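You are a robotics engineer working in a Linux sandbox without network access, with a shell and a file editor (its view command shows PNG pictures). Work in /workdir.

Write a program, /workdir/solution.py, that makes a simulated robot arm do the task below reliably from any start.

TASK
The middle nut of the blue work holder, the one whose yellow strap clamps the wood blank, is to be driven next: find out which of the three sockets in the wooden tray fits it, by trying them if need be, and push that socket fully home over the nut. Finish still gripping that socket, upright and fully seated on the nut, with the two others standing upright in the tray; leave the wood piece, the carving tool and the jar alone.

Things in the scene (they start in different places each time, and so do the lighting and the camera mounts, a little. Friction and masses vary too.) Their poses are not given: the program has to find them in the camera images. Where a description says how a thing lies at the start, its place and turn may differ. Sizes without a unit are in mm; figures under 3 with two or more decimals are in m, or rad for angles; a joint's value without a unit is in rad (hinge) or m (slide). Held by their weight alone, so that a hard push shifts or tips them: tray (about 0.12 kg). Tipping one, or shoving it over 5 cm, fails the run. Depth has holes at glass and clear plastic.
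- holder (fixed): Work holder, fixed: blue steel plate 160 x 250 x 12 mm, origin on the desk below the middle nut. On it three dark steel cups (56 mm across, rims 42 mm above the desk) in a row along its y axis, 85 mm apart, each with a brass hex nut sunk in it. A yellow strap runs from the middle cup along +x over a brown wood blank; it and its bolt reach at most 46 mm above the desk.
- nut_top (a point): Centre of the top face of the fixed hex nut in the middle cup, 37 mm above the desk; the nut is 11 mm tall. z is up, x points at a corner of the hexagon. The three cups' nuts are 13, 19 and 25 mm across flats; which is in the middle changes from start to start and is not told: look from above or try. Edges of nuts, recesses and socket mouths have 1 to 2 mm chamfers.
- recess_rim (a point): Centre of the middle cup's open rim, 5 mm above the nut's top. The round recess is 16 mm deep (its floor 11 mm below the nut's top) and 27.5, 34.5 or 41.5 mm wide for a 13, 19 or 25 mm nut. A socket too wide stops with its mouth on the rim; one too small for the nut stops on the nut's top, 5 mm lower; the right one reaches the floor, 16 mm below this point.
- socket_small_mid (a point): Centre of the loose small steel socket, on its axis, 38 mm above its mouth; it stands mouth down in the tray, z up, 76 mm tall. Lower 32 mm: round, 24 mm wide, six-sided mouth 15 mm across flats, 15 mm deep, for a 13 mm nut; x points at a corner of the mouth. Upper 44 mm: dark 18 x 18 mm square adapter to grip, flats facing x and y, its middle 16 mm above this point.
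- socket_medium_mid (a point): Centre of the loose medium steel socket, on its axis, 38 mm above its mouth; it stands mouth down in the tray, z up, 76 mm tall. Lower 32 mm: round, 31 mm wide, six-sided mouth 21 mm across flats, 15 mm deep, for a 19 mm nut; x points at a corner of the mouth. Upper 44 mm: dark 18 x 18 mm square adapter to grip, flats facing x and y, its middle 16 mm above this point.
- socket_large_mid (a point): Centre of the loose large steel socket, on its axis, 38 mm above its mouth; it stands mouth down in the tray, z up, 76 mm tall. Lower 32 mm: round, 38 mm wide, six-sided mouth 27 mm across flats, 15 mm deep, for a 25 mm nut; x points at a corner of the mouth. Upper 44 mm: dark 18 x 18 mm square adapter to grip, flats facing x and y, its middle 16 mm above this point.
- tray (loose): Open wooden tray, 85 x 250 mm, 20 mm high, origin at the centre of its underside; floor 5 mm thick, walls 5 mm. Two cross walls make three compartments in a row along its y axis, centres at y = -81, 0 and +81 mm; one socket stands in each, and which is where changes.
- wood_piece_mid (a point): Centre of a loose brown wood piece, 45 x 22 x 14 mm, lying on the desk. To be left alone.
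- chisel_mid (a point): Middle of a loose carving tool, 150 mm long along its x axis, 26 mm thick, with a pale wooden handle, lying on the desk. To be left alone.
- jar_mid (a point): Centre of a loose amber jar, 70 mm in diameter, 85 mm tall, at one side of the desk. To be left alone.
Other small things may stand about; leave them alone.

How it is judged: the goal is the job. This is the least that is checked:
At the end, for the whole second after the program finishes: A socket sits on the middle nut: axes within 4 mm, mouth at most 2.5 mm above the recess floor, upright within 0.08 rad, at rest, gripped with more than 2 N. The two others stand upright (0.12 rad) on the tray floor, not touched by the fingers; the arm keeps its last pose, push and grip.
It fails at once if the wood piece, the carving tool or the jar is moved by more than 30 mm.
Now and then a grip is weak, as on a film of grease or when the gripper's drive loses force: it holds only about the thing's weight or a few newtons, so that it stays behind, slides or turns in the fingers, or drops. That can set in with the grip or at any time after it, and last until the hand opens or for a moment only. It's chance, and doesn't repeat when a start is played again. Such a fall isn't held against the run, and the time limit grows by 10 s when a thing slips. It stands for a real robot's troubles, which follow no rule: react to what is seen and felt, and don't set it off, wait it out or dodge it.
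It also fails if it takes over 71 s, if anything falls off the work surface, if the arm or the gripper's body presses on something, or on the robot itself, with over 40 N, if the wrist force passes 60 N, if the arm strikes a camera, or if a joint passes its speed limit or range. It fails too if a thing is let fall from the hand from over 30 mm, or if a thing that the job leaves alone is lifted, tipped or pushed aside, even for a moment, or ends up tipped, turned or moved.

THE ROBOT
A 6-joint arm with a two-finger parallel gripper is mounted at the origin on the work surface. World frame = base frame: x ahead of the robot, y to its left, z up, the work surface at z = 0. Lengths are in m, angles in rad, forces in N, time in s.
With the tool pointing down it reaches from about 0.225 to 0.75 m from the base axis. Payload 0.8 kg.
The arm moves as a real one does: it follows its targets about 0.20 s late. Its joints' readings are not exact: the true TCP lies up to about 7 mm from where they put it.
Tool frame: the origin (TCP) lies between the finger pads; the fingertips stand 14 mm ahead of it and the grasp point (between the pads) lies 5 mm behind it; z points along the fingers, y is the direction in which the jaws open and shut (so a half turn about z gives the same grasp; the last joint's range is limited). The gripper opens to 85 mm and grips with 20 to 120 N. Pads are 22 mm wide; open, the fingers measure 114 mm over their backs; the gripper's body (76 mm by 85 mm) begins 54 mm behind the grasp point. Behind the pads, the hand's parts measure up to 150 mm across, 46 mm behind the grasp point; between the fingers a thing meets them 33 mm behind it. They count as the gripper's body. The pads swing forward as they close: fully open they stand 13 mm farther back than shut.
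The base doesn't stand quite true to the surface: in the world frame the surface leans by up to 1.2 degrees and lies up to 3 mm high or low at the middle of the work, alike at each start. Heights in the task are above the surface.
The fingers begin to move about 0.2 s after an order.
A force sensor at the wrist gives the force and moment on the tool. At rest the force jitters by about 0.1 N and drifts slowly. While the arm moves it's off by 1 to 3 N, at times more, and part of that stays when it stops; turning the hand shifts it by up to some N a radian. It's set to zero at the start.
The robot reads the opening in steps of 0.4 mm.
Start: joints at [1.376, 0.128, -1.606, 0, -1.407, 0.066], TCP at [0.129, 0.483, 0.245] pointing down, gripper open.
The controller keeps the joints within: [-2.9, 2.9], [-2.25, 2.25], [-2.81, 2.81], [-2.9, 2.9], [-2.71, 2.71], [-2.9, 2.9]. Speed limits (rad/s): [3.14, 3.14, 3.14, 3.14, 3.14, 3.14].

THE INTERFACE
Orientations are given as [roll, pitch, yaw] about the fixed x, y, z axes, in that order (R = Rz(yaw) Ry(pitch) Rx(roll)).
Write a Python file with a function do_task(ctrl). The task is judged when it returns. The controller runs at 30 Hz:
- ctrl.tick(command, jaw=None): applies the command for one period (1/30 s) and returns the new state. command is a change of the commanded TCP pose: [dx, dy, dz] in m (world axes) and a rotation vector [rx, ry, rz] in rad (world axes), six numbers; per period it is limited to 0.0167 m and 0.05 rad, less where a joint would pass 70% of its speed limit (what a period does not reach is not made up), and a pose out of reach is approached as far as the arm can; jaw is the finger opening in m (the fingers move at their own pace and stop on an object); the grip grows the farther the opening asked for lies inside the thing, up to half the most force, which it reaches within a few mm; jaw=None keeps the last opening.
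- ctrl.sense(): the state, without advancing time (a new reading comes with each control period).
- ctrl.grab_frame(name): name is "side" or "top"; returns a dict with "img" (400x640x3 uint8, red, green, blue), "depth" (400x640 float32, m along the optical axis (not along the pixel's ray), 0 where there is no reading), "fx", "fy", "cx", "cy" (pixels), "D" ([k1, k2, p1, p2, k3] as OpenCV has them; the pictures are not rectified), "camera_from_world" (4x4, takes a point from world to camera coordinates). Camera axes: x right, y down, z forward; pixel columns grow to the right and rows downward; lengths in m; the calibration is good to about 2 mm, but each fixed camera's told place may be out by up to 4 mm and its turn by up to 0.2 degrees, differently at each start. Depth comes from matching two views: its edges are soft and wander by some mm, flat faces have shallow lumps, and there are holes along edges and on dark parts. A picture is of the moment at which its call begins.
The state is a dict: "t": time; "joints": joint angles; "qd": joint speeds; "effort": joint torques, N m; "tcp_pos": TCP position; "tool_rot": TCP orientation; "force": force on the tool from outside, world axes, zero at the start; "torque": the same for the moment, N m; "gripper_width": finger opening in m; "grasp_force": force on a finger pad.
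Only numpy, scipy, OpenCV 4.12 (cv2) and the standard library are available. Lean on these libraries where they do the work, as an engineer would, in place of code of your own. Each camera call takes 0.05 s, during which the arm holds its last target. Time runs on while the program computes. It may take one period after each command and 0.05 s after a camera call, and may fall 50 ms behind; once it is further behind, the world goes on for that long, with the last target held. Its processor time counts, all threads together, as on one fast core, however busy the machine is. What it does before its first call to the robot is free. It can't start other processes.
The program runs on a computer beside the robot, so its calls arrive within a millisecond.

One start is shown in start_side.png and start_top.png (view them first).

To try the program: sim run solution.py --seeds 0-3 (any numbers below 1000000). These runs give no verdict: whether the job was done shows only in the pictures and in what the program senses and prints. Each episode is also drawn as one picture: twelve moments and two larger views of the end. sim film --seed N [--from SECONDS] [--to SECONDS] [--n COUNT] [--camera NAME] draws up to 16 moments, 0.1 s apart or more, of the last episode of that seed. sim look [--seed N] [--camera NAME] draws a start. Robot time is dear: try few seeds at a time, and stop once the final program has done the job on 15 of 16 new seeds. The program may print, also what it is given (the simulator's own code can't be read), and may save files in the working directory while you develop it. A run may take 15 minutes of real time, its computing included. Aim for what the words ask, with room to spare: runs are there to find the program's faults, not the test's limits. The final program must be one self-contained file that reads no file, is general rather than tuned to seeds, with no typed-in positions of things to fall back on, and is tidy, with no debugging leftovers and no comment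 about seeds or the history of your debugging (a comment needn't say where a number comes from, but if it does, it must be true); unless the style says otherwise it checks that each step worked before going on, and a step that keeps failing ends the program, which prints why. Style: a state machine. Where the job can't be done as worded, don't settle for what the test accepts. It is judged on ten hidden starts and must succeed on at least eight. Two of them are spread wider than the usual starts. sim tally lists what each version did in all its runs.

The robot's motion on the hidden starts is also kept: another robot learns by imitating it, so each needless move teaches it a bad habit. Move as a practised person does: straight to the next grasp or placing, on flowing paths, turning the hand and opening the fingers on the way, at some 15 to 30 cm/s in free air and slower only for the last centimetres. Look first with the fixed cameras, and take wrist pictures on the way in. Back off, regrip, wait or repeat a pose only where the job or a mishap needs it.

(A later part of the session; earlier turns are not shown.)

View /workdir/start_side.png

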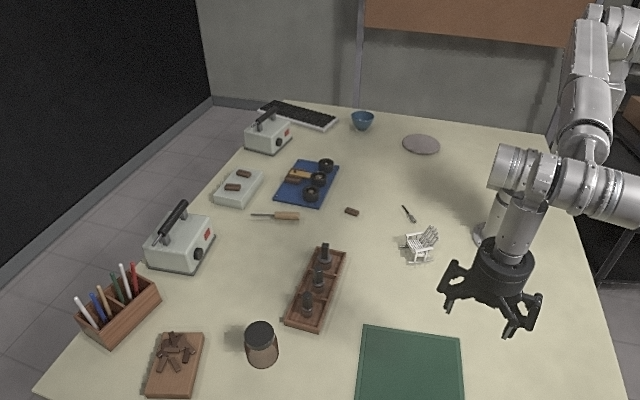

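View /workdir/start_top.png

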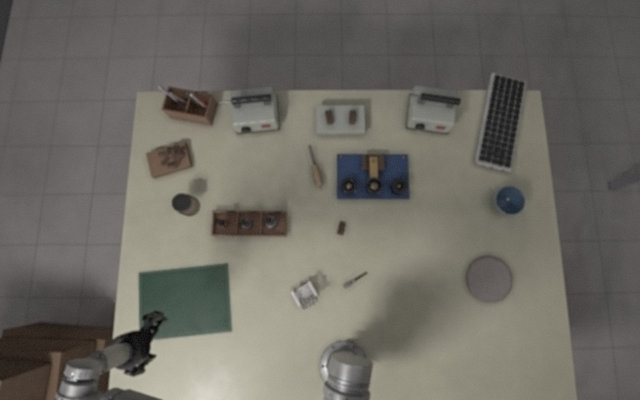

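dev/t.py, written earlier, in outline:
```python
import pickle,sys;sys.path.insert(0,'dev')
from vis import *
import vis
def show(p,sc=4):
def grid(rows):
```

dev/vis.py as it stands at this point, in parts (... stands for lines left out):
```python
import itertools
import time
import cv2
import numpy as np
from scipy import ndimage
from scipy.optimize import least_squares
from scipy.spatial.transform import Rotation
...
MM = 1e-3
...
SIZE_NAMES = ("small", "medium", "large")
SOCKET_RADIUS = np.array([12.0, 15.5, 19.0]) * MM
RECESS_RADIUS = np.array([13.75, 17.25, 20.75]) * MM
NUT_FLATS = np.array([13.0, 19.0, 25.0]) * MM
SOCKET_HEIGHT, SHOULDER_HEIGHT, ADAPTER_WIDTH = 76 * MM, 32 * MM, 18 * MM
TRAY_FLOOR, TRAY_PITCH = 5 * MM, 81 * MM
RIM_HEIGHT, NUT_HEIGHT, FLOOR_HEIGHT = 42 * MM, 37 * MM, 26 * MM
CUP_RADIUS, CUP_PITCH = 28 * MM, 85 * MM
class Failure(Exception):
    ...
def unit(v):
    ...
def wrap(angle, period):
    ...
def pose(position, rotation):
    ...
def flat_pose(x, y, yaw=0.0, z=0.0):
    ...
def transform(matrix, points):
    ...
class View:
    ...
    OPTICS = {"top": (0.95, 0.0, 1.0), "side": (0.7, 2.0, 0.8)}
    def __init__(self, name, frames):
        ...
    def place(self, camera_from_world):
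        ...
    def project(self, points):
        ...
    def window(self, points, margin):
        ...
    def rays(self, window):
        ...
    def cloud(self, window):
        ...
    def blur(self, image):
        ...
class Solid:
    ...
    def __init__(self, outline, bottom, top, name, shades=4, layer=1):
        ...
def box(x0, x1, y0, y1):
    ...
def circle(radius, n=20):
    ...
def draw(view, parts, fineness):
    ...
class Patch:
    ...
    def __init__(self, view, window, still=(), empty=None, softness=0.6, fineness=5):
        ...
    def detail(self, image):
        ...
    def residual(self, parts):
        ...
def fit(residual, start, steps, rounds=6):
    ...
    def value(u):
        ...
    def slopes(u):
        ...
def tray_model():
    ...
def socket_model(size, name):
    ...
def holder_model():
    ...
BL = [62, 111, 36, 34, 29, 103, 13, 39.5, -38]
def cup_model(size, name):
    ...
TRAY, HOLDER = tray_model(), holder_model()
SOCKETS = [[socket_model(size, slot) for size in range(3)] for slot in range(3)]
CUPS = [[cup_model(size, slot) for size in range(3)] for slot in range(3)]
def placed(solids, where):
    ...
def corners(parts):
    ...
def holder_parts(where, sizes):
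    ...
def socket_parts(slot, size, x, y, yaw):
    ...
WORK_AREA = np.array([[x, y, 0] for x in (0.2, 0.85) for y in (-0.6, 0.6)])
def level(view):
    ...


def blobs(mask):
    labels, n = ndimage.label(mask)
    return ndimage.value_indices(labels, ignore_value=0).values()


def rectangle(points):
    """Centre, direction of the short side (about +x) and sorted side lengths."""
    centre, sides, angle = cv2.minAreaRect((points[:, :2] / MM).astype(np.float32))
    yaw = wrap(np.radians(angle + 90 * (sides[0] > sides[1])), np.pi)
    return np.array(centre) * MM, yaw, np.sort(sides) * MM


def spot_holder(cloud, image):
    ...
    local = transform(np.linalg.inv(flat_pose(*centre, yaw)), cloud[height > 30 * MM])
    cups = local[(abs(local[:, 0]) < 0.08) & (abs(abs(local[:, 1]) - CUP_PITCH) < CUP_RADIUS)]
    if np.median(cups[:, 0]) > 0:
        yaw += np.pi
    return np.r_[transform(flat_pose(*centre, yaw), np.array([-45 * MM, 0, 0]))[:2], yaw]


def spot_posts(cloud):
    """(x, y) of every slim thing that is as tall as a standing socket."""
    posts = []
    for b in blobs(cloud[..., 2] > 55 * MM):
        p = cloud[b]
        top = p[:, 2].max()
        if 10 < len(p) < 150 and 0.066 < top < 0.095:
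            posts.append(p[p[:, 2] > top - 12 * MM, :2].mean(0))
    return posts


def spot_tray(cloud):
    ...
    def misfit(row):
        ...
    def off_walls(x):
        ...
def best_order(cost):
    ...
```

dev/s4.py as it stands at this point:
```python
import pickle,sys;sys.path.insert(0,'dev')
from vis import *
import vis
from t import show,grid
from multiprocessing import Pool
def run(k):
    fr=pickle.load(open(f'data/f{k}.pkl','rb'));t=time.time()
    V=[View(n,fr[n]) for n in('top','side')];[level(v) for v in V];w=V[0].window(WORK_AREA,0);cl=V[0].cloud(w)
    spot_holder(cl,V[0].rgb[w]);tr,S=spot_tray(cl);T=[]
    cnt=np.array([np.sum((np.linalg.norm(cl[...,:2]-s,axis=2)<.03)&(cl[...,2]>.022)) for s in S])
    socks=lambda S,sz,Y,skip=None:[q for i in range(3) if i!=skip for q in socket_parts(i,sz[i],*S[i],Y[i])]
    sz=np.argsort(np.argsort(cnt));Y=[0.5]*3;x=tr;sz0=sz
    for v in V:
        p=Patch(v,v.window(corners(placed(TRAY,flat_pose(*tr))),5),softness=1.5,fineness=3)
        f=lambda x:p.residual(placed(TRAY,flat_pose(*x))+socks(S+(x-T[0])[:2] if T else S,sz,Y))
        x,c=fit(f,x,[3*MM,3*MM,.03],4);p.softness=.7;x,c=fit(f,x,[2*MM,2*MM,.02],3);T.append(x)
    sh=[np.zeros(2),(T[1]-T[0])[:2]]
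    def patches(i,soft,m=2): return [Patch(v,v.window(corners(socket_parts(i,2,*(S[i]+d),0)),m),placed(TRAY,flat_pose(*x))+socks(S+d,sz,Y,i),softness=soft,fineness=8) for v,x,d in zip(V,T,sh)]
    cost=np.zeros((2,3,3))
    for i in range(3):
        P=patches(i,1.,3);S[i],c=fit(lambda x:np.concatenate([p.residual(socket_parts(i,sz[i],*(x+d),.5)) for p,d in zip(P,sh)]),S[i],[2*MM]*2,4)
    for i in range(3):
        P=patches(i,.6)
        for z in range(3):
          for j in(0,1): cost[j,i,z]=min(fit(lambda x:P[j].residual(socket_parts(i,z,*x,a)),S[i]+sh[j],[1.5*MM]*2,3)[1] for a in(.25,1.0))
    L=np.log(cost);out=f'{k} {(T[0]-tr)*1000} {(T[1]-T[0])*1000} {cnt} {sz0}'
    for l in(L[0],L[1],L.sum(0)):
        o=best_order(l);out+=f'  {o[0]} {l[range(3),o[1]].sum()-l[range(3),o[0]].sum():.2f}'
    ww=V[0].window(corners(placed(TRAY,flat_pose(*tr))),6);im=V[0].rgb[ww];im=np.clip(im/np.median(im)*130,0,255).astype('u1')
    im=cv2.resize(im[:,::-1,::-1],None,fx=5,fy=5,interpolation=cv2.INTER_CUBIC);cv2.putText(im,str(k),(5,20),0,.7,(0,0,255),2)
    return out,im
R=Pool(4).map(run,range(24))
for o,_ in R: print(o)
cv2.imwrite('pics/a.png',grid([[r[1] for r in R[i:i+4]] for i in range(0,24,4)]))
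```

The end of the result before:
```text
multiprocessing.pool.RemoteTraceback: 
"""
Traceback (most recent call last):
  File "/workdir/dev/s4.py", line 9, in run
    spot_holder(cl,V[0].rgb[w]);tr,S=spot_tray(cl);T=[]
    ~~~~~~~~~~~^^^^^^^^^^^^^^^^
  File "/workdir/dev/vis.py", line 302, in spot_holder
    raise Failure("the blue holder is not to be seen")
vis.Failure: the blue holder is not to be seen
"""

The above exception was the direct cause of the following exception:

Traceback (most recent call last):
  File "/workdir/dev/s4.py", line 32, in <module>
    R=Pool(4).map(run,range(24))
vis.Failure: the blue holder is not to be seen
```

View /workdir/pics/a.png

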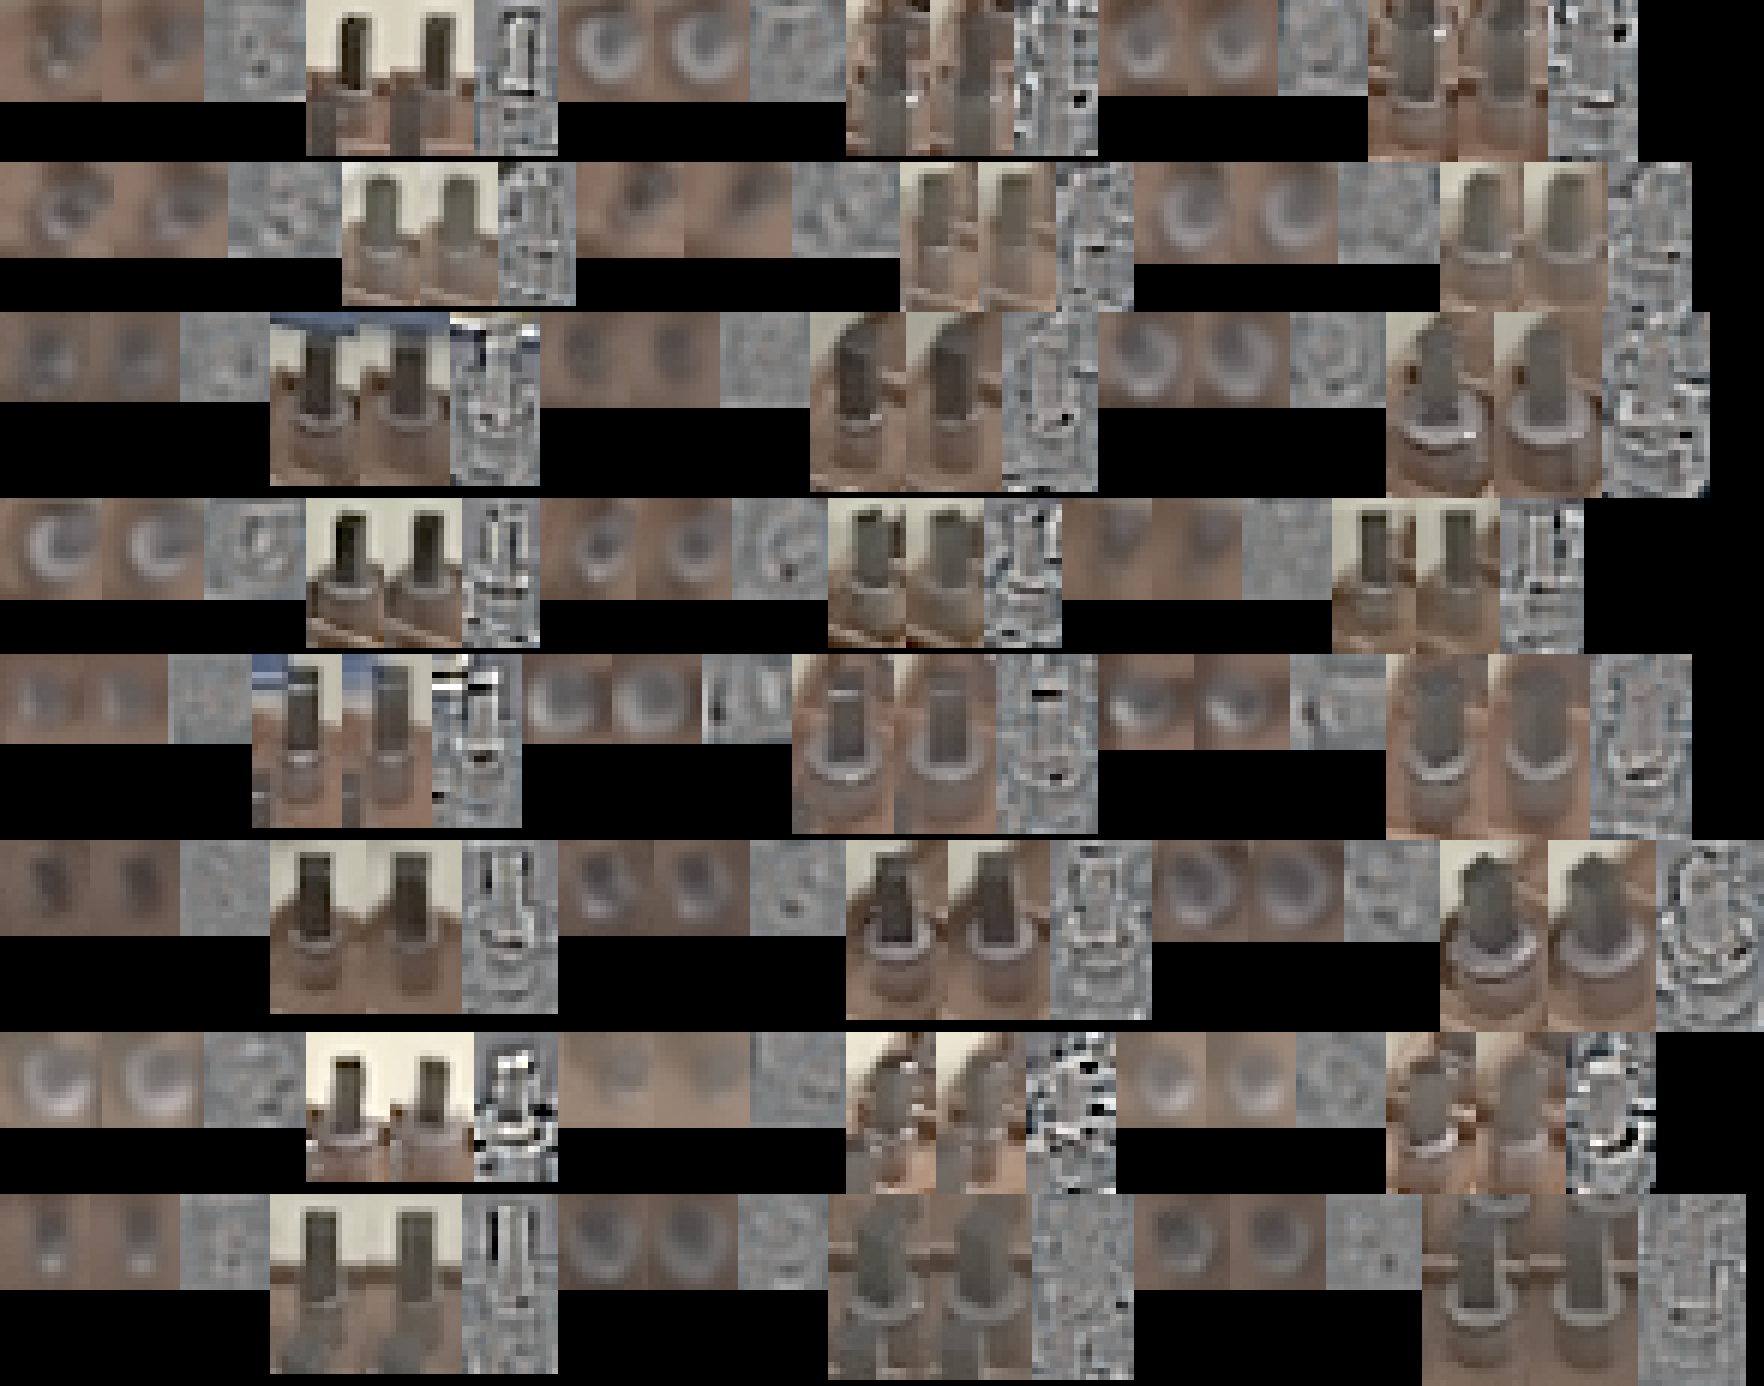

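```bash
cd /workdir; export OPENBLAS_NUM_THREADS=1; python3 - <<'E'
s=open('dev/vis.py').read()
a=s.index("def rectangle");b=s.index("def spot_posts")
s=s[:a]+'''def spot_holder(cloud):
    """Rough (x, y, yaw) of the holder: where its relief matches a height map of the desk."""
    cell, reach = 5 * MM, 32
    p = cloud[np.isfinite(cloud[..., 2])]
    edges = [np.arange(WORK_AREA[0, k], WORK_AREA[-1, k], cell) for k in (0, 1)]
    total, count = (np.histogram2d(p[:, 0], p[:, 1], edges, weights=w)[0] for w in (np.minimum(p[:, 2], 0.06), None))
    heights = (cv2.blur(total, (2, 2), anchor=(0, 0)) / np.maximum(cv2.blur(count, (2, 2), anchor=(0, 0)), 0.1)).astype(np.float32)
    x, y = np.mgrid[-reach:reach + 1, -reach:reach + 1] * cell
    relief = np.where((abs(x - 0.042) < 0.08) & (abs(y) < 0.125), 0.012, 0.0)
    relief[(abs(x - 0.087) < 0.025) & (abs(y) < 0.036) | (abs(x - 0.06) < 0.04) & (abs(y) < 0.013)] = 0.036
    relief[np.hypot(x, np.minimum(abs(y), abs(abs(y) - CUP_PITCH))) < CUP_RADIUS] = 0.038
    near = (abs(x - 0.042) < 0.095) & (abs(y) < 0.14)
    layers = np.dstack([relief, near]).astype(np.float32)
    heights = np.pad(heights, reach // 2)
    best = []
    for degrees in range(-90, 90, 6):
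        turned = cv2.warpAffine(layers, cv2.getRotationMatrix2D((reach, reach), degrees, 1), near.shape)
        misfit = cv2.matchTemplate(heights, turned[..., 0].copy(), cv2.TM_SQDIFF, mask=turned[..., 1].copy())
        least, _, (j, i), _ = cv2.minMaxLoc(misfit)
        best.append((np.sqrt(max(least, 0) / near.sum()), *(WORK_AREA[0, :2] + (np.array([i, j]) + reach // 2 + 1) * cell), np.radians(degrees)))
    error, *where = min(best)
    if error > 9 * MM:
        raise Failure("the work holder is not to be seen")
    DBG.append(error)
    return np.array(where)

DBG=[]

'''+s[b:]
open('dev/vis.py','w').write(s)
s=open('dev/s4.py').read()
s=s.replace("spot_holder(cl,V[0].rgb[w]);","t=time.time();h=spot_holder(cl);t=time.time()-t;").replace("out=f'{k} ","out=f'{k} {t:.2f} {h} {DBG[-1]*1000:.1f} ")
open('dev/s4.py','w').write(s)
E
rm pics/a.png; python3 dev/s4.py
```

View /workdir/pics/a.png

```text
0 0.57 [ 0.48  0.23 -0.31] 4.1 [-0.08  0.02  6.77] [-4.05 -2.72 -0.31] [ 92 140  83] [1 2 0]  (0, 2, 1) 0.05  (0, 2, 1) 0.05  (0, 2, 1) 0.29
1 0.56 [ 0.53  0.35 -0.21] 4.4 [ 0.96 -1.14 -4.11] [-1.55 -2.11 13.93] [ 88  79 121] [1 0 2]  (1, 0, 2) 0.09  (1, 0, 2) 0.05  (1, 0, 2) 0.14
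2 0.55 [ 0.55 -0.17  0.1 ] 4.5 [0.34 1.57 8.42] [-1.65  3.86  6.73] [ 78  60 114] [1 0 2]  (2, 0, 1) 0.00  (1, 0, 2) 0.18  (1, 0, 2) 0.01
3 0.56 [ 0.49  0.14 -0.21] 4.6 [-1.84 -0.15 -3.55] [ 1.19 -1.57  2.16] [119  82  84] [2 0 1]  (2, 0, 1) 0.09  (2, 1, 0) 0.08  (2, 0, 1) 0.01
4 0.63 [ 0.56 -0.14  0.31] 4.2 [-0.37 -1.29  5.71] [ 3.45 -3.07  1.34] [ 67 114  93] [0 2 1]  (0, 2, 1) 0.09  (0, 2, 1) 0.14  (0, 2, 1) 0.23
5 0.55 [ 0.53 -0.19 -0.1 ] 4.5 [  0.43  -0.01 -18.  ] [-1.66  3.75 12.54] [ 70  92 130] [0 1 2]  (0, 1, 2) 0.17  (0, 1, 2) 0.32  (0, 1, 2) 0.54
6 0.57 [ 0.47  0.21 -0.1 ] 4.3 [-0.29  2.4   0.16] [0.83 1.43 3.77] [123  92  80] [2 1 0]  (2, 0, 1) 0.02  (2, 0, 1) 0.13  (2, 0, 1) 0.14
7 0.58 [ 0.54 -0.17 -0.21] 4.8 [ 1.41  0.38 -2.03] [-0.75  4.56  2.08] [ 56 120  95] [0 2 1]  (0, 1, 2) 0.12  (0, 2, 1) 0.36  (0, 2, 1) 0.24
8 0.54 [0.42 0.19 0.21] 4.0 [  1.33   0.97 -18.35] [-1.36  3.14  6.76] [136  81  95] [2 0 1]  (2, 1, 0) 0.03  (2, 0, 1) 0.04  (2, 0, 1) 0.01
9 0.55 [ 0.44 -0.28  0.21] 4.6 [  1.09   0.15 -11.86] [-5.69  3.2  11.91] [ 71  89 137] [0 1 2]  (0, 1, 2) 0.24  (0, 1, 2) 0.19  (0, 1, 2) 0.43
10 0.53 [ 0.52  0.3  -0.21] 4.4 [ 0.67  0.21 -8.35] [-2.84  6.48  7.92] [ 94 122  72] [1 2 0]  (2, 1, 0) 0.02  (1, 2, 0) 0.06  (2, 1, 0) 0.05
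11 0.53 [ 0.57  0.22 -0.31] 4.1 [-0.56 -1.05  2.21] [ 4.8   6.13 -2.16] [110  75 114] [1 0 2]  (1, 0, 2) 0.16  (0, 1, 2) 0.02  (1, 0, 2) 0.14
12 0.56 [ 0.56 -0.21 -0.21] 4.0 [ -0.82   0.87 -15.4 ] [ 3.26 -0.92 15.01] [ 96 106  73] [1 2 0]  (1, 2, 0) 0.08  (1, 2, 0) 0.19  (1, 2, 0) 0.28
13 0.55 [ 0.48 -0.32 -0.1 ] 4.5 [ 0.06 -0.43 -3.07] [-7.83 -2.4  -5.51] [ 92  75 136] [1 0 2]  (1, 0, 2) 0.25  (1, 0, 2) 0.15  (1, 0, 2) 0.47
14 0.55 [ 0.5  -0.23  0.21] 4.2 [ 0.21 -0.61  8.63] [ 2.02 -1.98 -1.33] [ 64 114  82] [0 2 1]  (0, 1, 2) 0.00  (0, 2, 1) 0.14  (0, 2, 1) 0.14
15 0.54 [ 0.62  0.36 -0.31] 4.9 [-0.22  1.06  5.8 ] [-4.46  3.31 -5.15] [100 157  83] [1 2 0]  (0, 2, 1) 0.18  (1, 2, 0) 0.01  (0, 2, 1) 0.01
16 0.55 [ 0.45 -0.32 -0.1 ] 4.4 [ 0.   -0.83  0.94] [4.43 4.77 1.86] [ 69 118 105] [0 2 1]  (0, 2, 1) 0.07  (0, 2, 1) 0.15  (0, 2, 1) 0.23
17 0.56 [ 0.45  0.16 -0.1 ] 4.2 [ -0.05   1.1  -13.27] [ 4.79 -4.37  8.69] [119 121  84] [1 2 0]  (1, 2, 0) 0.14  (1, 2, 0) 0.08  (1, 2, 0) 0.27
18 0.53 [ 0.59 -0.24 -0.21] 5.0 [  0.37  -2.86 -11.83] [-1.64  1.1   3.7 ] [ 78 113 120] [0 1 2]  (0, 1, 2) 0.10  (0, 1, 2) 0.33  (0, 1, 2) 0.43
19 0.56 [ 0.63 -0.27 -0.31] 4.9 [  0.81  -1.58 -15.22] [-0.34  0.42  3.13] [ 99  85 141] [1 0 2]  (0, 2, 1) 0.07  (1, 0, 2) 0.29  (1, 0, 2) 0.18
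20 0.55 [ 0.45 -0.24  0.  ] 5.1 [  1.49   0.8  -15.12] [0.07 5.38 4.25] [ 79 106  70] [1 2 0]  (1, 2, 0) 0.09  (1, 2, 0) 0.12  (1, 2, 0) 0.37
21 0.56 [ 0.58  0.3  -0.21] 4.5 [  1.36   0.58 -10.05] [-5.4  -3.95  0.87] [ 87 102 122] [0 1 2]  (2, 0, 1) 0.13  (0, 1, 2) 0.17  (0, 2, 1) 0.13
22 0.55 [ 0.55 -0.21  0.1 ] 3.9 [-0.02  1.03  0.77] [-0.27  3.1  12.85] [120  77 101] [2 0 1]  (2, 0, 1) 0.36  (2, 0, 1) 0.18  (2, 0, 1) 0.54
23 0.57 [ 0.51  0.17 -0.21] 4.5 [  2.53   0.23 -10.61] [-0.26  2.94 11.34] [100 114  81] [1 2 0]  (1, 2, 0) 0.09  (1, 2, 0) 0.08  (1, 2, 0) 0.17
```

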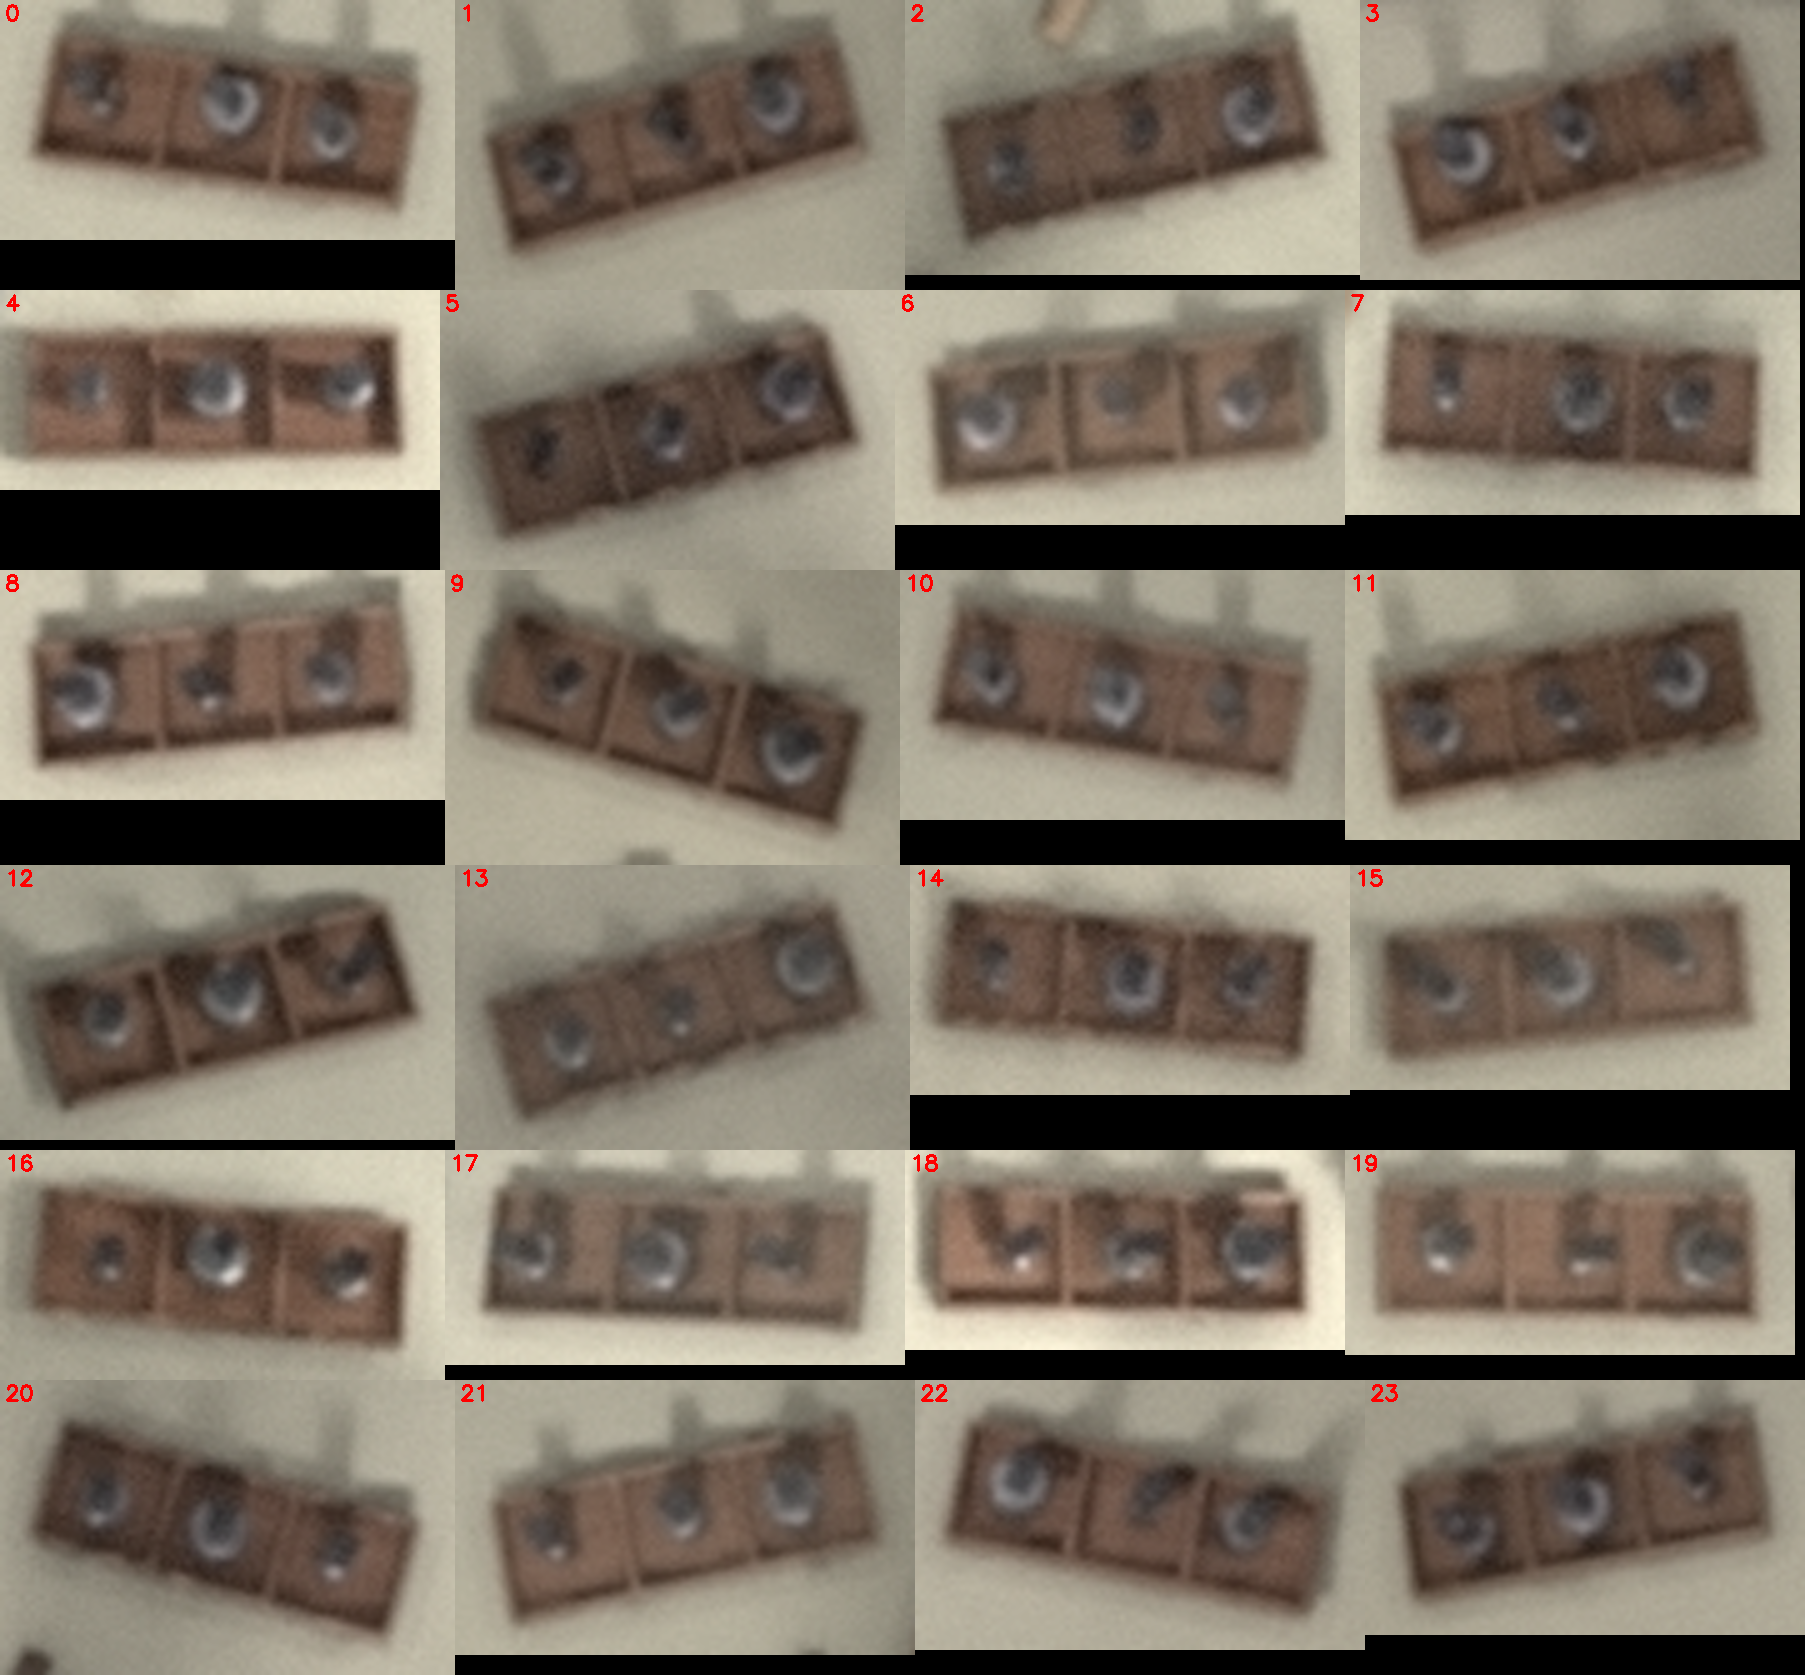

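```bash
cd /workdir; export OPENBLAS_NUM_THREADS=1; cat > dev/s5.py <<'E'
import pickle,sys;sys.path.insert(0,'dev')
from vis import *
from t import show,grid
GT=[[int(c) for c in s] for s in "021 102 102 210 021 012 201 021 201 012 120 102 120 102 021 120 021 120 012 102 120 012 201 120".split()]
F=[]
for k in range(24):
    fr=pickle.load(open(f'data/f{k}.pkl','rb'))
    V=[View(n,fr[n]) for n in('top','side')];[level(v) for v in V];v=V[0];w=v.window(WORK_AREA,0);cl=v.cloud(w)
    tr,S=spot_tray(cl);rgb=np.mean([g['img'] for g in fr['top']],0)[w]
    rays=v.rays(w);at=lambda z:(v.eye+rays*((z-v.eye[2])/rays[...,2:]))[...,:2]
    red=(rgb[...,0]-rgb[...,1]*.7-rgb[...,2]*.3)/rgb.sum(2)
    loc=abs(transform(np.linalg.inv(flat_pose(*tr)),np.dstack([at(.02),0*red])))
    ins=(loc[...,0]<.036)&(loc[...,1]<.118)
    wood=np.percentile(red[ins],60);steel=np.percentile(red[ins],1);grey=np.clip((wood-red)/(wood-steel),-.3,1)*ins
    f=[]
    for s in S:
        d=np.linalg.norm(at(.028)-s,axis=2);d2=np.linalg.norm(cl[...,:2]-s,axis=2)
        a=np.linalg.norm(at(.028)[1:,1:]-at(.028)[:-1,1:],axis=2)[d[1:,1:]<.03].mean()**2*1e6
        f.append([np.clip(grey*2-.4,0,1)[d<.026].sum()*a,grey[d<.024].sum()*a,np.sum((d<.027)&(np.nan_to_num(cl[...,2],nan=.05)>.02))*a,(np.clip(np.nan_to_num(cl[...,2],nan=.05)-.012,0,.018)/.018)[d<.027].sum()*a])
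    f=np.array(f)[np.argsort(GT[k])];F.append(f);print(k,f.T.round().ravel())
F=np.array(F);D=np.diff(F,axis=1)
print(D.mean(0),D.std(0),D.min(0),sep='\n')
for w in([1,0,0,.5],[1,0,0,1],[0,1,0,.5]): d=D@w;print(w,d.mean(0)/d.std(0),d.min(0))
E
python3 dev/s5.py
```

```text
0 [ 580. 1062. 1491.  544.  927. 1312. 1038. 1094. 1668. 1037. 1046. 1607.]
1 [ 348.  927. 1492.  394.  783. 1318.  893.  996. 1475.  877.  987. 1442.]
2 [ 237.  896. 1382.  360.  858. 1253.  733.  950. 1355.  733.  944. 1355.]
3 [ 431. 1053. 1513.  457.  904. 1332. 1030. 1080. 1489. 1004. 1059. 1499.]
4 [ 543.  957. 1377.  534.  872. 1190.  774. 1085. 1319.  769. 1100. 1319.]
5 [ 203. 1023. 1451.  299.  956. 1300.  862. 1150. 1554.  839. 1149. 1543.]
6 [ 427.  868. 1536.  432.  816. 1319. 1092.  946. 1418. 1076.  930. 1373.]
7 [ 564.  907. 1397.  585.  857. 1237.  658. 1084. 1397.  695. 1088. 1365.]
8 [ 378.  938. 1482.  421.  851. 1282.  953. 1116. 1467.  919. 1105. 1458.]
9 [ 310.  993. 1392.  388.  893. 1224.  852. 1075. 1585.  834. 1067. 1538.]
10 [ 456. 1012. 1465.  510.  845. 1277.  920. 1075. 1490.  930. 1060. 1444.]
11 [ 724. 1169. 1475.  624.  952. 1315.  882. 1261. 1366.  860. 1228. 1337.]
12 [ 466.  959. 1466.  492.  853. 1243.  902. 1169. 1311.  860. 1138. 1285.]
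13 [ 502.  988. 1555.  511.  921. 1342.  918. 1110. 1661.  926. 1110. 1641.]
14 [ 556. 1001. 1540.  560.  885. 1341.  860. 1011. 1494.  846. 1005. 1448.]
15 [ 571.  995. 1582.  548.  853. 1324.  977. 1168. 1841.  969. 1152. 1812.]
16 [ 317.  653. 1382.  391.  621. 1233.  845. 1254. 1421.  830. 1220. 1417.]
17 [ 445. 1016. 1475.  466.  829. 1264.  887. 1199. 1315.  893. 1164. 1273.]
18 [ 351. 1006. 1405.  412.  879. 1195.  890. 1270. 1369.  915. 1268. 1319.]
19 [ 490.  931. 1375.  485.  909. 1196.  872. 1088. 1410.  872. 1100. 1434.]
20 [ 527. 1049. 1484.  557.  980. 1304.  825. 1012. 1260.  817.  973. 1244.]
21 [ 401.  812. 1383.  406.  781. 1219.  956. 1080. 1405.  941. 1112. 1395.]
22 [ 437.  962. 1519.  463.  860. 1309.  860. 1183. 1475.  883. 1162. 1429.]
23 [ 536.  941. 1491.  535.  791. 1266. 1017. 1129. 1386. 1008. 1105. 1351.]
[[513.22 387.66 212.05 205.96]
 [499.6  413.31 347.81 335.64]]
[[113.9   88.99 129.22 125.64]
 [ 91.1   74.8  155.17 151.11]]
[[ 335.3   229.82 -145.47 -146.29]
 [ 306.25  286.66   98.05   50.85]]
[1, 0, 0, 0.5] [4.76 5.06] [368.61 360.55]
[1, 0, 0, 1] [4.26 4.29] [295.46 414.85]
[0, 1, 0, 0.5] [4.6  5.02] [304.42 341.58]
```

```bash
cd /workdir; export OPENBLAS_NUM_THREADS=1; cat >> dev/vis.py <<'E'

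HD=dict(R=37.5,top=-160,bot=-118,wr=20.5,px=18,py=33,pz=-78,dt=5,dx=10,ct=5,cx=10,st=5,sx=18,ft=6,fx=12,pt=8,tip=44.5,fb=12,fz=25)
SIDEWAYS = pose((0, 0, 0), [[0, 0, 1], [1, 0, 0], [0, 1, 0]])

def hand_model(opening):
    """The gripper in the tool frame: a round body and two four-bar fingers."""
    h=HD
    parts = placed([Solid(circle(h['wr'] * MM), -200 * MM, h['top'] * MM, "wrist", shades=10, layer=4),
                    Solid(circle(h['R'] * MM), h['top'] * MM, h['bot'] * MM, "hand", layer=3),
                    Solid(box(-h['px'], h['px'], -h['py'], h['py']), h['bot'] * MM, h['pz'] * MM, "hand", layer=2)], np.eye(4))
    gap = opening / MM / 2
    inner, outer = np.array([13.2, -87.7]), np.array([30.6, -93.7])
    swing = np.arccos((gap + 7.5 - inner[0]) / 57.5)
    knuckle = inner + 57.5 * np.array([np.cos(swing), np.sin(swing)])
    heel = knuckle + (18, -6.5)
    elbow = outer + 31.8 * np.array([np.cos(swing - 1.0), np.sin(swing - 1.0)])
    z = knuckle[1]
    def hull(points, radius):
        return cv2.convexHull((np.array(points)[:, None] + circle(radius, 8)).reshape(-1, 2).astype(np.float32))[:, 0]
    links = [(hull([outer, elbow], h['dt']), h['dx'], "hand"), (hull([elbow, heel], h['ct']), h['cx'], "hand"),
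             (hull([inner, knuckle], h['st']), h['sx'], "hand"), (hull([heel, knuckle], h['ft']), h['fx'], "hand"),
             (box(gap + 6, gap + h['fb'], z, z + h['fz']) / MM, 8, "hand"),
             (box(gap, gap + h['pt'], z + 7, z + h['tip']) / MM, 11, "pad")]
    for outline, half, name in links:
        solid = Solid(outline * MM, -half * MM, half * MM, name, shades=1)
        parts += [(solid, flat_pose(0, 0, turn) @ SIDEWAYS) for turn in (0, np.pi)]
    return parts


def range_error(view, tool):
    """How much farther from the camera the gripper's round body is than the tool pose puts it."""
    body = transform(tool, np.array([[0, 0, -160], [0, 0, -118]]) * MM)
    window = view.window(body, 16)
    to_tool = np.linalg.inv(tool)
    eye, rays = transform(to_tool, view.eye), view.rays(window) @ to_tool[:3, :3].T
    a, b = np.sum(rays[..., :2] ** 2, -1), rays[..., :2] @ eye[:2]
    miss = eye[:2] @ eye[:2] - b * b / a
    depth = -b / a - np.sqrt(np.maximum((HD['R']*MM) ** 2 - miss, 0) / a)
    z = eye[2] + depth * rays[..., 2]
    on_body = (miss < 0.027 ** 2) & (z > -0.155) & (z < -0.122) & (view.depth[window] > 0)
    e=((view.depth[window] - depth) * np.linalg.norm(rays, axis=-1))[on_body]
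    return np.median(e),len(e)
E
cat > dev/h.py <<'E'
import pickle,sys;sys.path.insert(0,'dev')
from vis import *
import vis
from t import show,grid
D=[]
for sd in(1,2):
    fr,sc,log,pics=pickle.load(open(f'data/r{sd}.pkl','rb'));E=View('side',fr['side']);dw=level(E)
    for tag,s,f in pics:
        v=View('side',f['side']);v.place(E.from_world)
        T=dw@pose(s['tcp_pos'],Rotation.from_euler('xyz',s['tool_rot']).as_matrix())
        ray=unit(T[:3,3]-[0,0,-.08]-v.eye);r=unit(np.cross(ray,[0,0,1]));B=np.array([r,np.cross(r,ray),ray])
        d=dict(v=v,T=T,B=B,w=s['gripper_width'],x=np.zeros(3),rg=0,sd=sd,tag=tag);d['m']=hand_model(d['w'])
        d['p']=Patch(v,v.window(corners([(a,T@b) for a,b in d['m']]),6),empty=E,fineness=4);D.append(d)
def tool(d,x):
    T=d['T'].copy();T[:3,3]+=np.r_[x[:2],d['rg']]@d['B'];T[:3,:3]=Rotation.from_rotvec(d['B'][2]*x[2]).as_matrix()@T[:3,:3];return T
def res(d,x): T=tool(d,x);return d['p'].residual([(a,T@b) for a,b in d['m']])
def seth(b):
    for k,x in zip(HD,b): HD[k]=x
    for d in D: d['m']=hand_model(d['w'])
    return np.concatenate([res(d,d['x']) for d in D])
for it in range(4):
    for d in D:
        if it==0: d['p'].softness=1.5;d['x'],c=fit(lambda x:res(d,x),d['x'],[3*MM,3*MM,.03],4);d['p'].softness=.7
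        d['x'],c=fit(lambda x:res(d,x),d['x'],[1.5*MM,1.5*MM,.015],4)
        for _ in range(2): e,n=range_error(d['v'],tool(d,d['x']));d['rg']+=e
        if it in(0,3): print(d['sd'],d['tag'],d['x']*1000,round(d['rg']*1000,1),n,(tool(d,d['x'])-d['T'])[:3,3]*1000)
    b,c=fit(seth,list(HD.values()),[2.]*len(HD),6);seth(b);print({k:round(float(v),1) for k,v in HD.items()},c)
cv2.imwrite('pics/a.png',grid([[show(d['p'],4) for d in D[i:i+2]] for i in(0,3,7,10)]))
E
time python3 dev/h.py
```

View /workdir/pics/a.png

```text
1 above [-2.75  3.53  5.63] 3.2 221 [ 3.66 -3.94  1.18]
1 open [-2.67  2.32 -4.57] 5.5 200 [ 3.82 -5.09 -1.4 ]
1 closed [-3.4   2.83  1.37] 4.5 200 [ 4.44 -4.49 -0.43]
1 above [-4.89  3.89 29.6 ] 2.7 276 [ 5.96 -3.04  1.3 ]
1 open [-3.7   2.13 17.06] 1.2 234 [ 4.2  -1.25  0.73]
1 closed [-3.67  3.67 15.92] 0.2 234 [ 4.26 -1.53  2.57]
1 above [-3.65  3.13 10.98] 3.6 253 [ 4.69 -3.76  0.4 ]
2 above [-5.27  4.6  17.27] 7.3 148 [ 7.57 -6.65  0.9 ]
2 open [-4.85  4.46  9.14] 9.9 139 [ 7.82 -8.9  -0.87]
2 closed [-5.89  3.8  20.08] 10.0 138 [ 8.75 -8.41 -1.52]
2 above [-6.06  5.29 19.72] 5.6 174 [ 8.37 -4.7   1.93]
2 open [-6.26  3.58 23.96] 10.0 151 [ 9.63 -7.38 -2.23]
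2 closed [-6.3   3.92 22.47] 10.8 152 [ 9.99 -8.19 -2.37]
2 above [-5.59  5.86 19.35] 7.2 164 [ 8.23 -6.79  1.85]
{'R': 36.9, 'top': -160.2, 'bot': -116.6, 'wr': 18.9, 'px': 17.6, 'py': 33.4, 'pz': -77.7, 'dt': 5.5, 'dx': 5.0, 'ct': 5.3, 'cx': 11.5, 'st': 5.8, 'sx': 13.0, 'ft': 5.1, 'fx': 7.0, 'pt': 9.2, 'tip': 41.3, 'fb': 12.4, 'fz': 32.4} 290592.38
{'R': 36.6, 'top': -160.0, 'bot': -116.3, 'wr': 18.8, 'px': 17.8, 'py': 33.6, 'pz': -78.0, 'dt': 5.3, 'dx': 4.6, 'ct': 5.2, 'cx': 11.4, 'st': 5.9, 'sx': 12.7, 'ft': 4.9, 'fx': 7.0, 'pt': 8.7, 'tip': 41.1, 'fb': 12.5, 'fz': 33.4} 282759.3
{'R': 36.4, 'top': -159.8, 'bot': -116.1, 'wr': 18.8, 'px': 17.9, 'py': 33.7, 'pz': -78.3, 'dt': 5.0, 'dx': 4.8, 'ct': 5.2, 'cx': 11.5, 'st': 5.9, 'sx': 12.4, 'ft': 4.9, 'fx': 7.0, 'pt': 8.0, 'tip': 41.1, 'fb': 12.5, 'fz': 34.3} 280895.7
1 above [-3.36  3.77 11.84] 1.7 224 [ 4.   -2.68  2.23]
1 open [-3.55  3.35 12.29] 3.1 194 [ 4.41 -3.65  0.84]
1 closed [-3.9   3.69 14.86] 2.4 195 [ 4.67 -3.18  1.55]
1 above [-4.53  3.71 21.34] 1.5 271 [ 5.32 -2.11  1.95]
1 open [-3.99  3.4  15.48] -1.6 234 [ 4.15 -0.01  3.56]
1 closed [-3.83  3.58 11.89] -1.4 234 [ 4.07 -0.29  3.57]
1 above [-3.37  3.75 11.21] 1.6 249 [ 4.12 -2.62  2.07]
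2 above [-4.95  4.15 12.2 ] 6.4 149 [ 6.96 -5.79  0.89]
2 open [-5.37  4.5  18.06] 8.2 138 [ 7.88 -7.35 -0.02]
2 closed [-5.28  4.37 12.56] 8.4 137 [ 7.84 -7.51 -0.25]
2 above [-5.87  4.9  18.13] 4.5 174 [ 7.76 -3.68  2.13]
2 open [-5.95  4.48 14.49] 8.0 160 [ 8.88 -6.32 -0.38]
2 closed [-6.17  4.83 16.62] 8.7 160 [ 9.39 -7.   -0.48]
2 above [-5.29  4.82 16.81] 6.4 164 [ 7.56 -5.78  1.3 ]
{'R': 36.4, 'top': -159.8, 'bot': -116.2, 'wr': 18.8, 'px': 17.9, 'py': 33.7, 'pz': -78.3, 'dt': 4.9, 'dx': 4.8, 'ct': 5.2, 'cx': 11.4, 'st': 5.9, 'sx': 12.4, 'ft': 4.9, 'fx': 7.1, 'pt': 7.9, 'tip': 41.1, 'fb': 12.5, 'fz': 34.4} 279847.78

real	1m25.464s
user	1m19.554s
sys	0m5.836s
```

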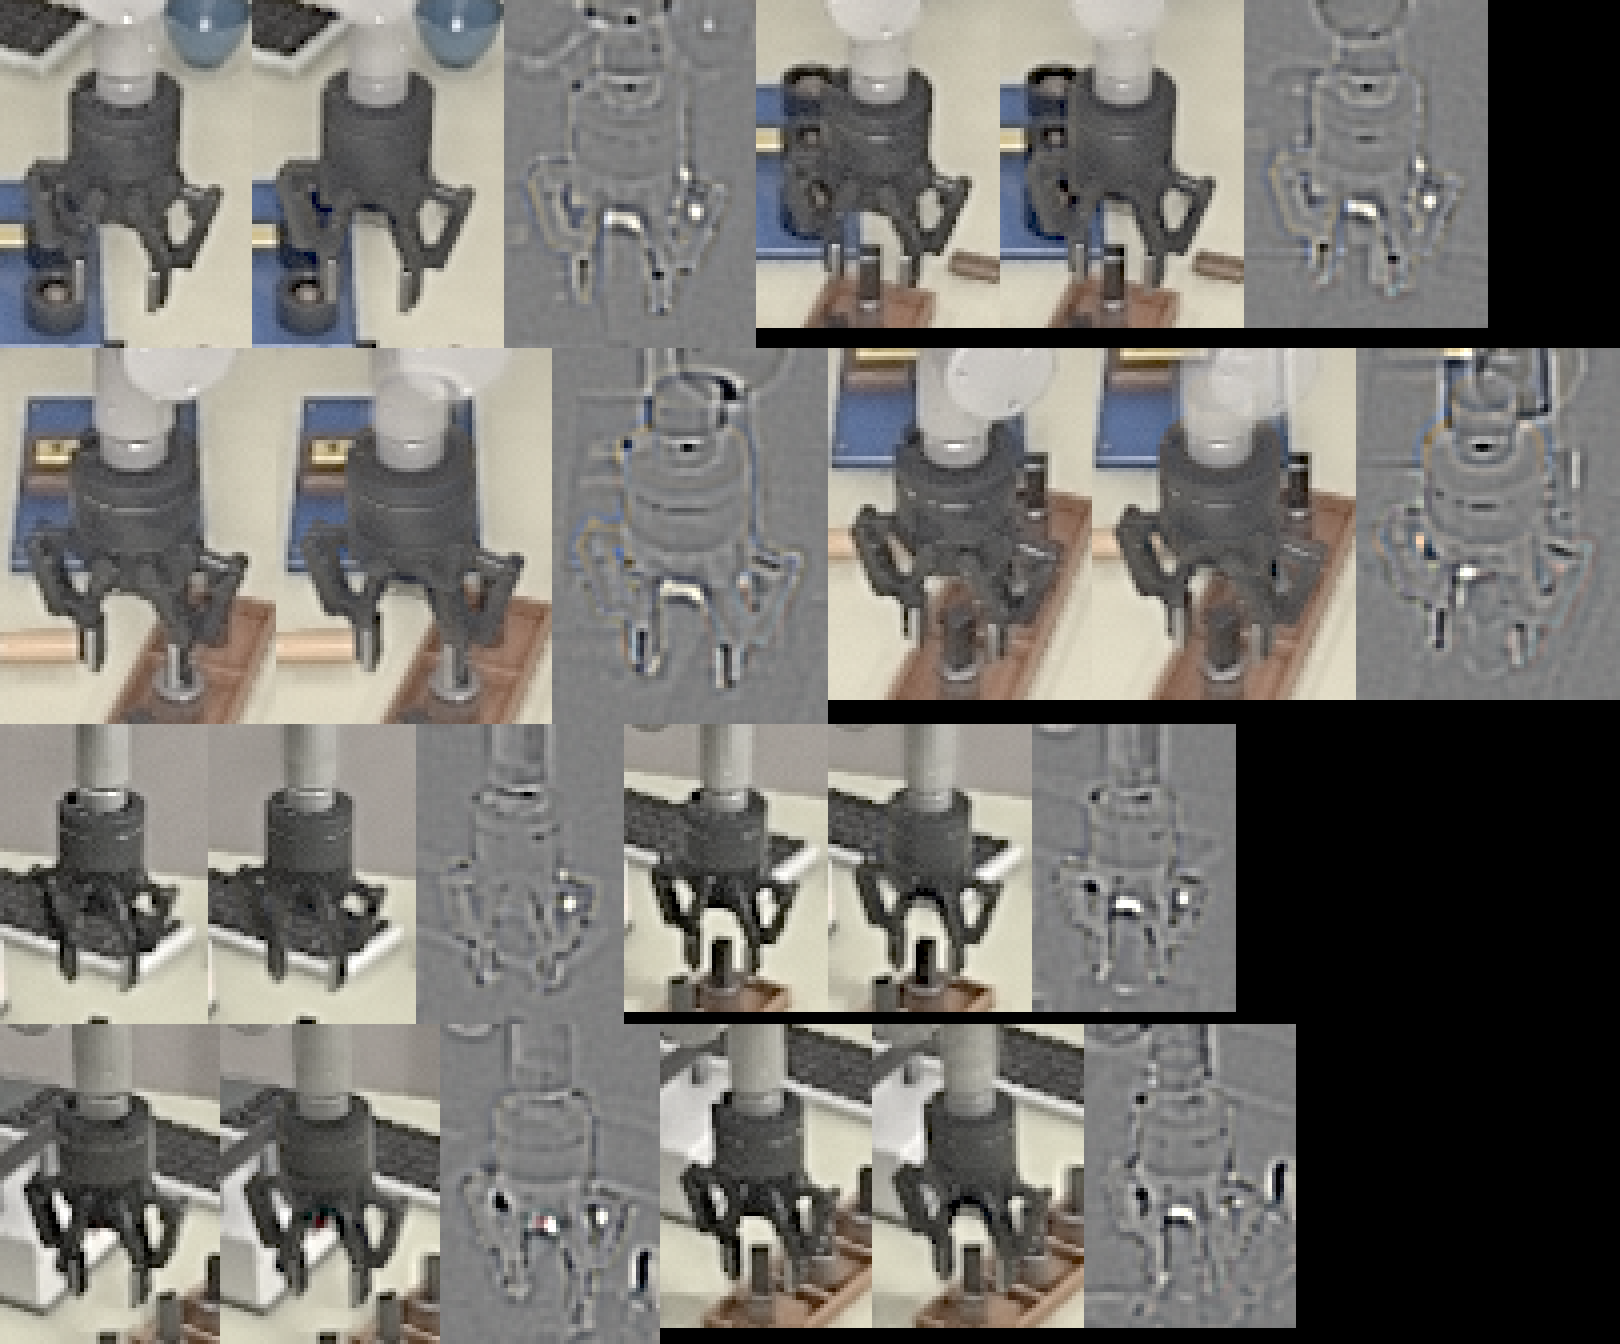

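```bash
cd /workdir; export OPENBLAS_NUM_THREADS=1; cat > dev/lag.py <<'E'
import pickle,numpy as np
from scipy.signal import lfilter
np.set_printoptions(precision=3,suppress=True,linewidth=200)
fr,sc,log,pics=pickle.load(open('data/r2.pkl','rb'))
L=log[:700];t=np.array([l['t'] for l in L]);c=np.array([l['cmd'] for l in L]);p=np.array([l['tcp_pos'] for l in L])
R=[]
for d in range(6):
  for a in np.arange(.3,.9,.02):
    x=np.vstack([np.repeat(c[:1],d,0),c[:len(c)-d]])-c[0];y=lfilter([1-a],[1,-a],x,axis=0)+c[0];R.append((np.std(y-p)*1000,d,a))
print(sorted(R)[:3])
print([ (l['tcp_pos'].round(3),l['joints'].round(2)) for l in log[90:700:200]])
E
python3 dev/lag.py
sed -i "s/^HD=.*/HD={'R': 36.6, 'top': -159.8, 'bot': -116.2, 'wr': 18.8, 'px': 17.9, 'py': 30, 'pz': -72, 'dt': 4.9, 'dx': 4.8, 'ct': 5.2, 'cx': 11.4, 'st': 5.9, 'sx': 14, 'ft': 4.9, 'fx': 7.1, 'pt': 7, 'tip': 42, 'fb': 12.5, 'fz': 34.4}/" dev/vis.py; python3 dev/h.py | tail -15
```

```text
[(np.float64(13.540475573011065), 0, np.float64(0.8600000000000005)), (np.float64(13.543798515415489), 1, np.float64(0.8400000000000005)), (np.float64(13.55019942786128), 2, np.float64(0.8000000000000005))]
[(array([ 0.63 , -0.245,  0.134]), array([-0.32,  0.68, -1.13,  0.  , -1.33, -1.89])), (array([ 0.67 , -0.095,  0.096]), array([-0.09,  0.72, -1.16,  0.  , -1.27, -1.66])), (array([ 0.642, -0.167,  0.062]), array([-0.21,  0.71, -1.25,  0.  , -1.18, -1.78])), (array([0.472, 0.162, 0.125]), array([ 0.39,  0.22, -1.77,  0.  , -1.15, -1.18]))]
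1 above [-3.36  3.59 12.02] 1.8 224 [ 4.01 -2.71  1.99]
1 open [-3.55  3.36 12.37] 3.2 195 [ 4.42 -3.69  0.82]
1 closed [-4.15  3.76 16.59] 2.3 198 [ 4.91 -3.13  1.65]
1 above [-4.24  3.84 17.48] 1.5 271 [ 5.05 -2.25  2.06]
1 open [-3.79  3.48 12.49] -1.6 234 [ 3.96 -0.06  3.67]
1 closed [-3.85  3.68 10.48] -1.3 236 [ 4.11 -0.37  3.63]
1 above [-3.37  3.67 11.4 ] 1.7 247 [ 4.12 -2.65  1.94]
2 above [-4.82  4.01  8.69] 6.5 149 [ 6.86 -5.89  0.7 ]
2 open [-5.35  4.23 18.07] 8.4 139 [ 7.87 -7.39 -0.35]
2 closed [-5.26  4.45 13.37] 8.3 136 [ 7.81 -7.48 -0.14]
2 above [-5.9   4.56 20.58] 4.6 173 [ 7.79 -3.67  1.74]
2 open [-5.9   4.51 16.61] 7.9 157 [ 8.84 -6.33 -0.35]
2 closed [-5.89  4.82 14.8 ] 8.7 159 [ 9.13 -7.12 -0.51]
2 above [-5.37  4.74 17.72] 6.5 164 [ 7.64 -5.78  1.19]
{'R': 36.4, 'top': -159.8, 'bot': -104.7, 'wr': 18.8, 'px': 18.7, 'py': 28.7, 'pz': -67.8, 'dt': 5.3, 'dx': 4.5, 'ct': 5.2, 'cx': 11.4, 'st': 4.9, 'sx': 13.8, 'ft': 4.9, 'fx': 7.3, 'pt': 6.6, 'tip': 41.3, 'fb': 12.5, 'fz': 35.0} 260697.69
```

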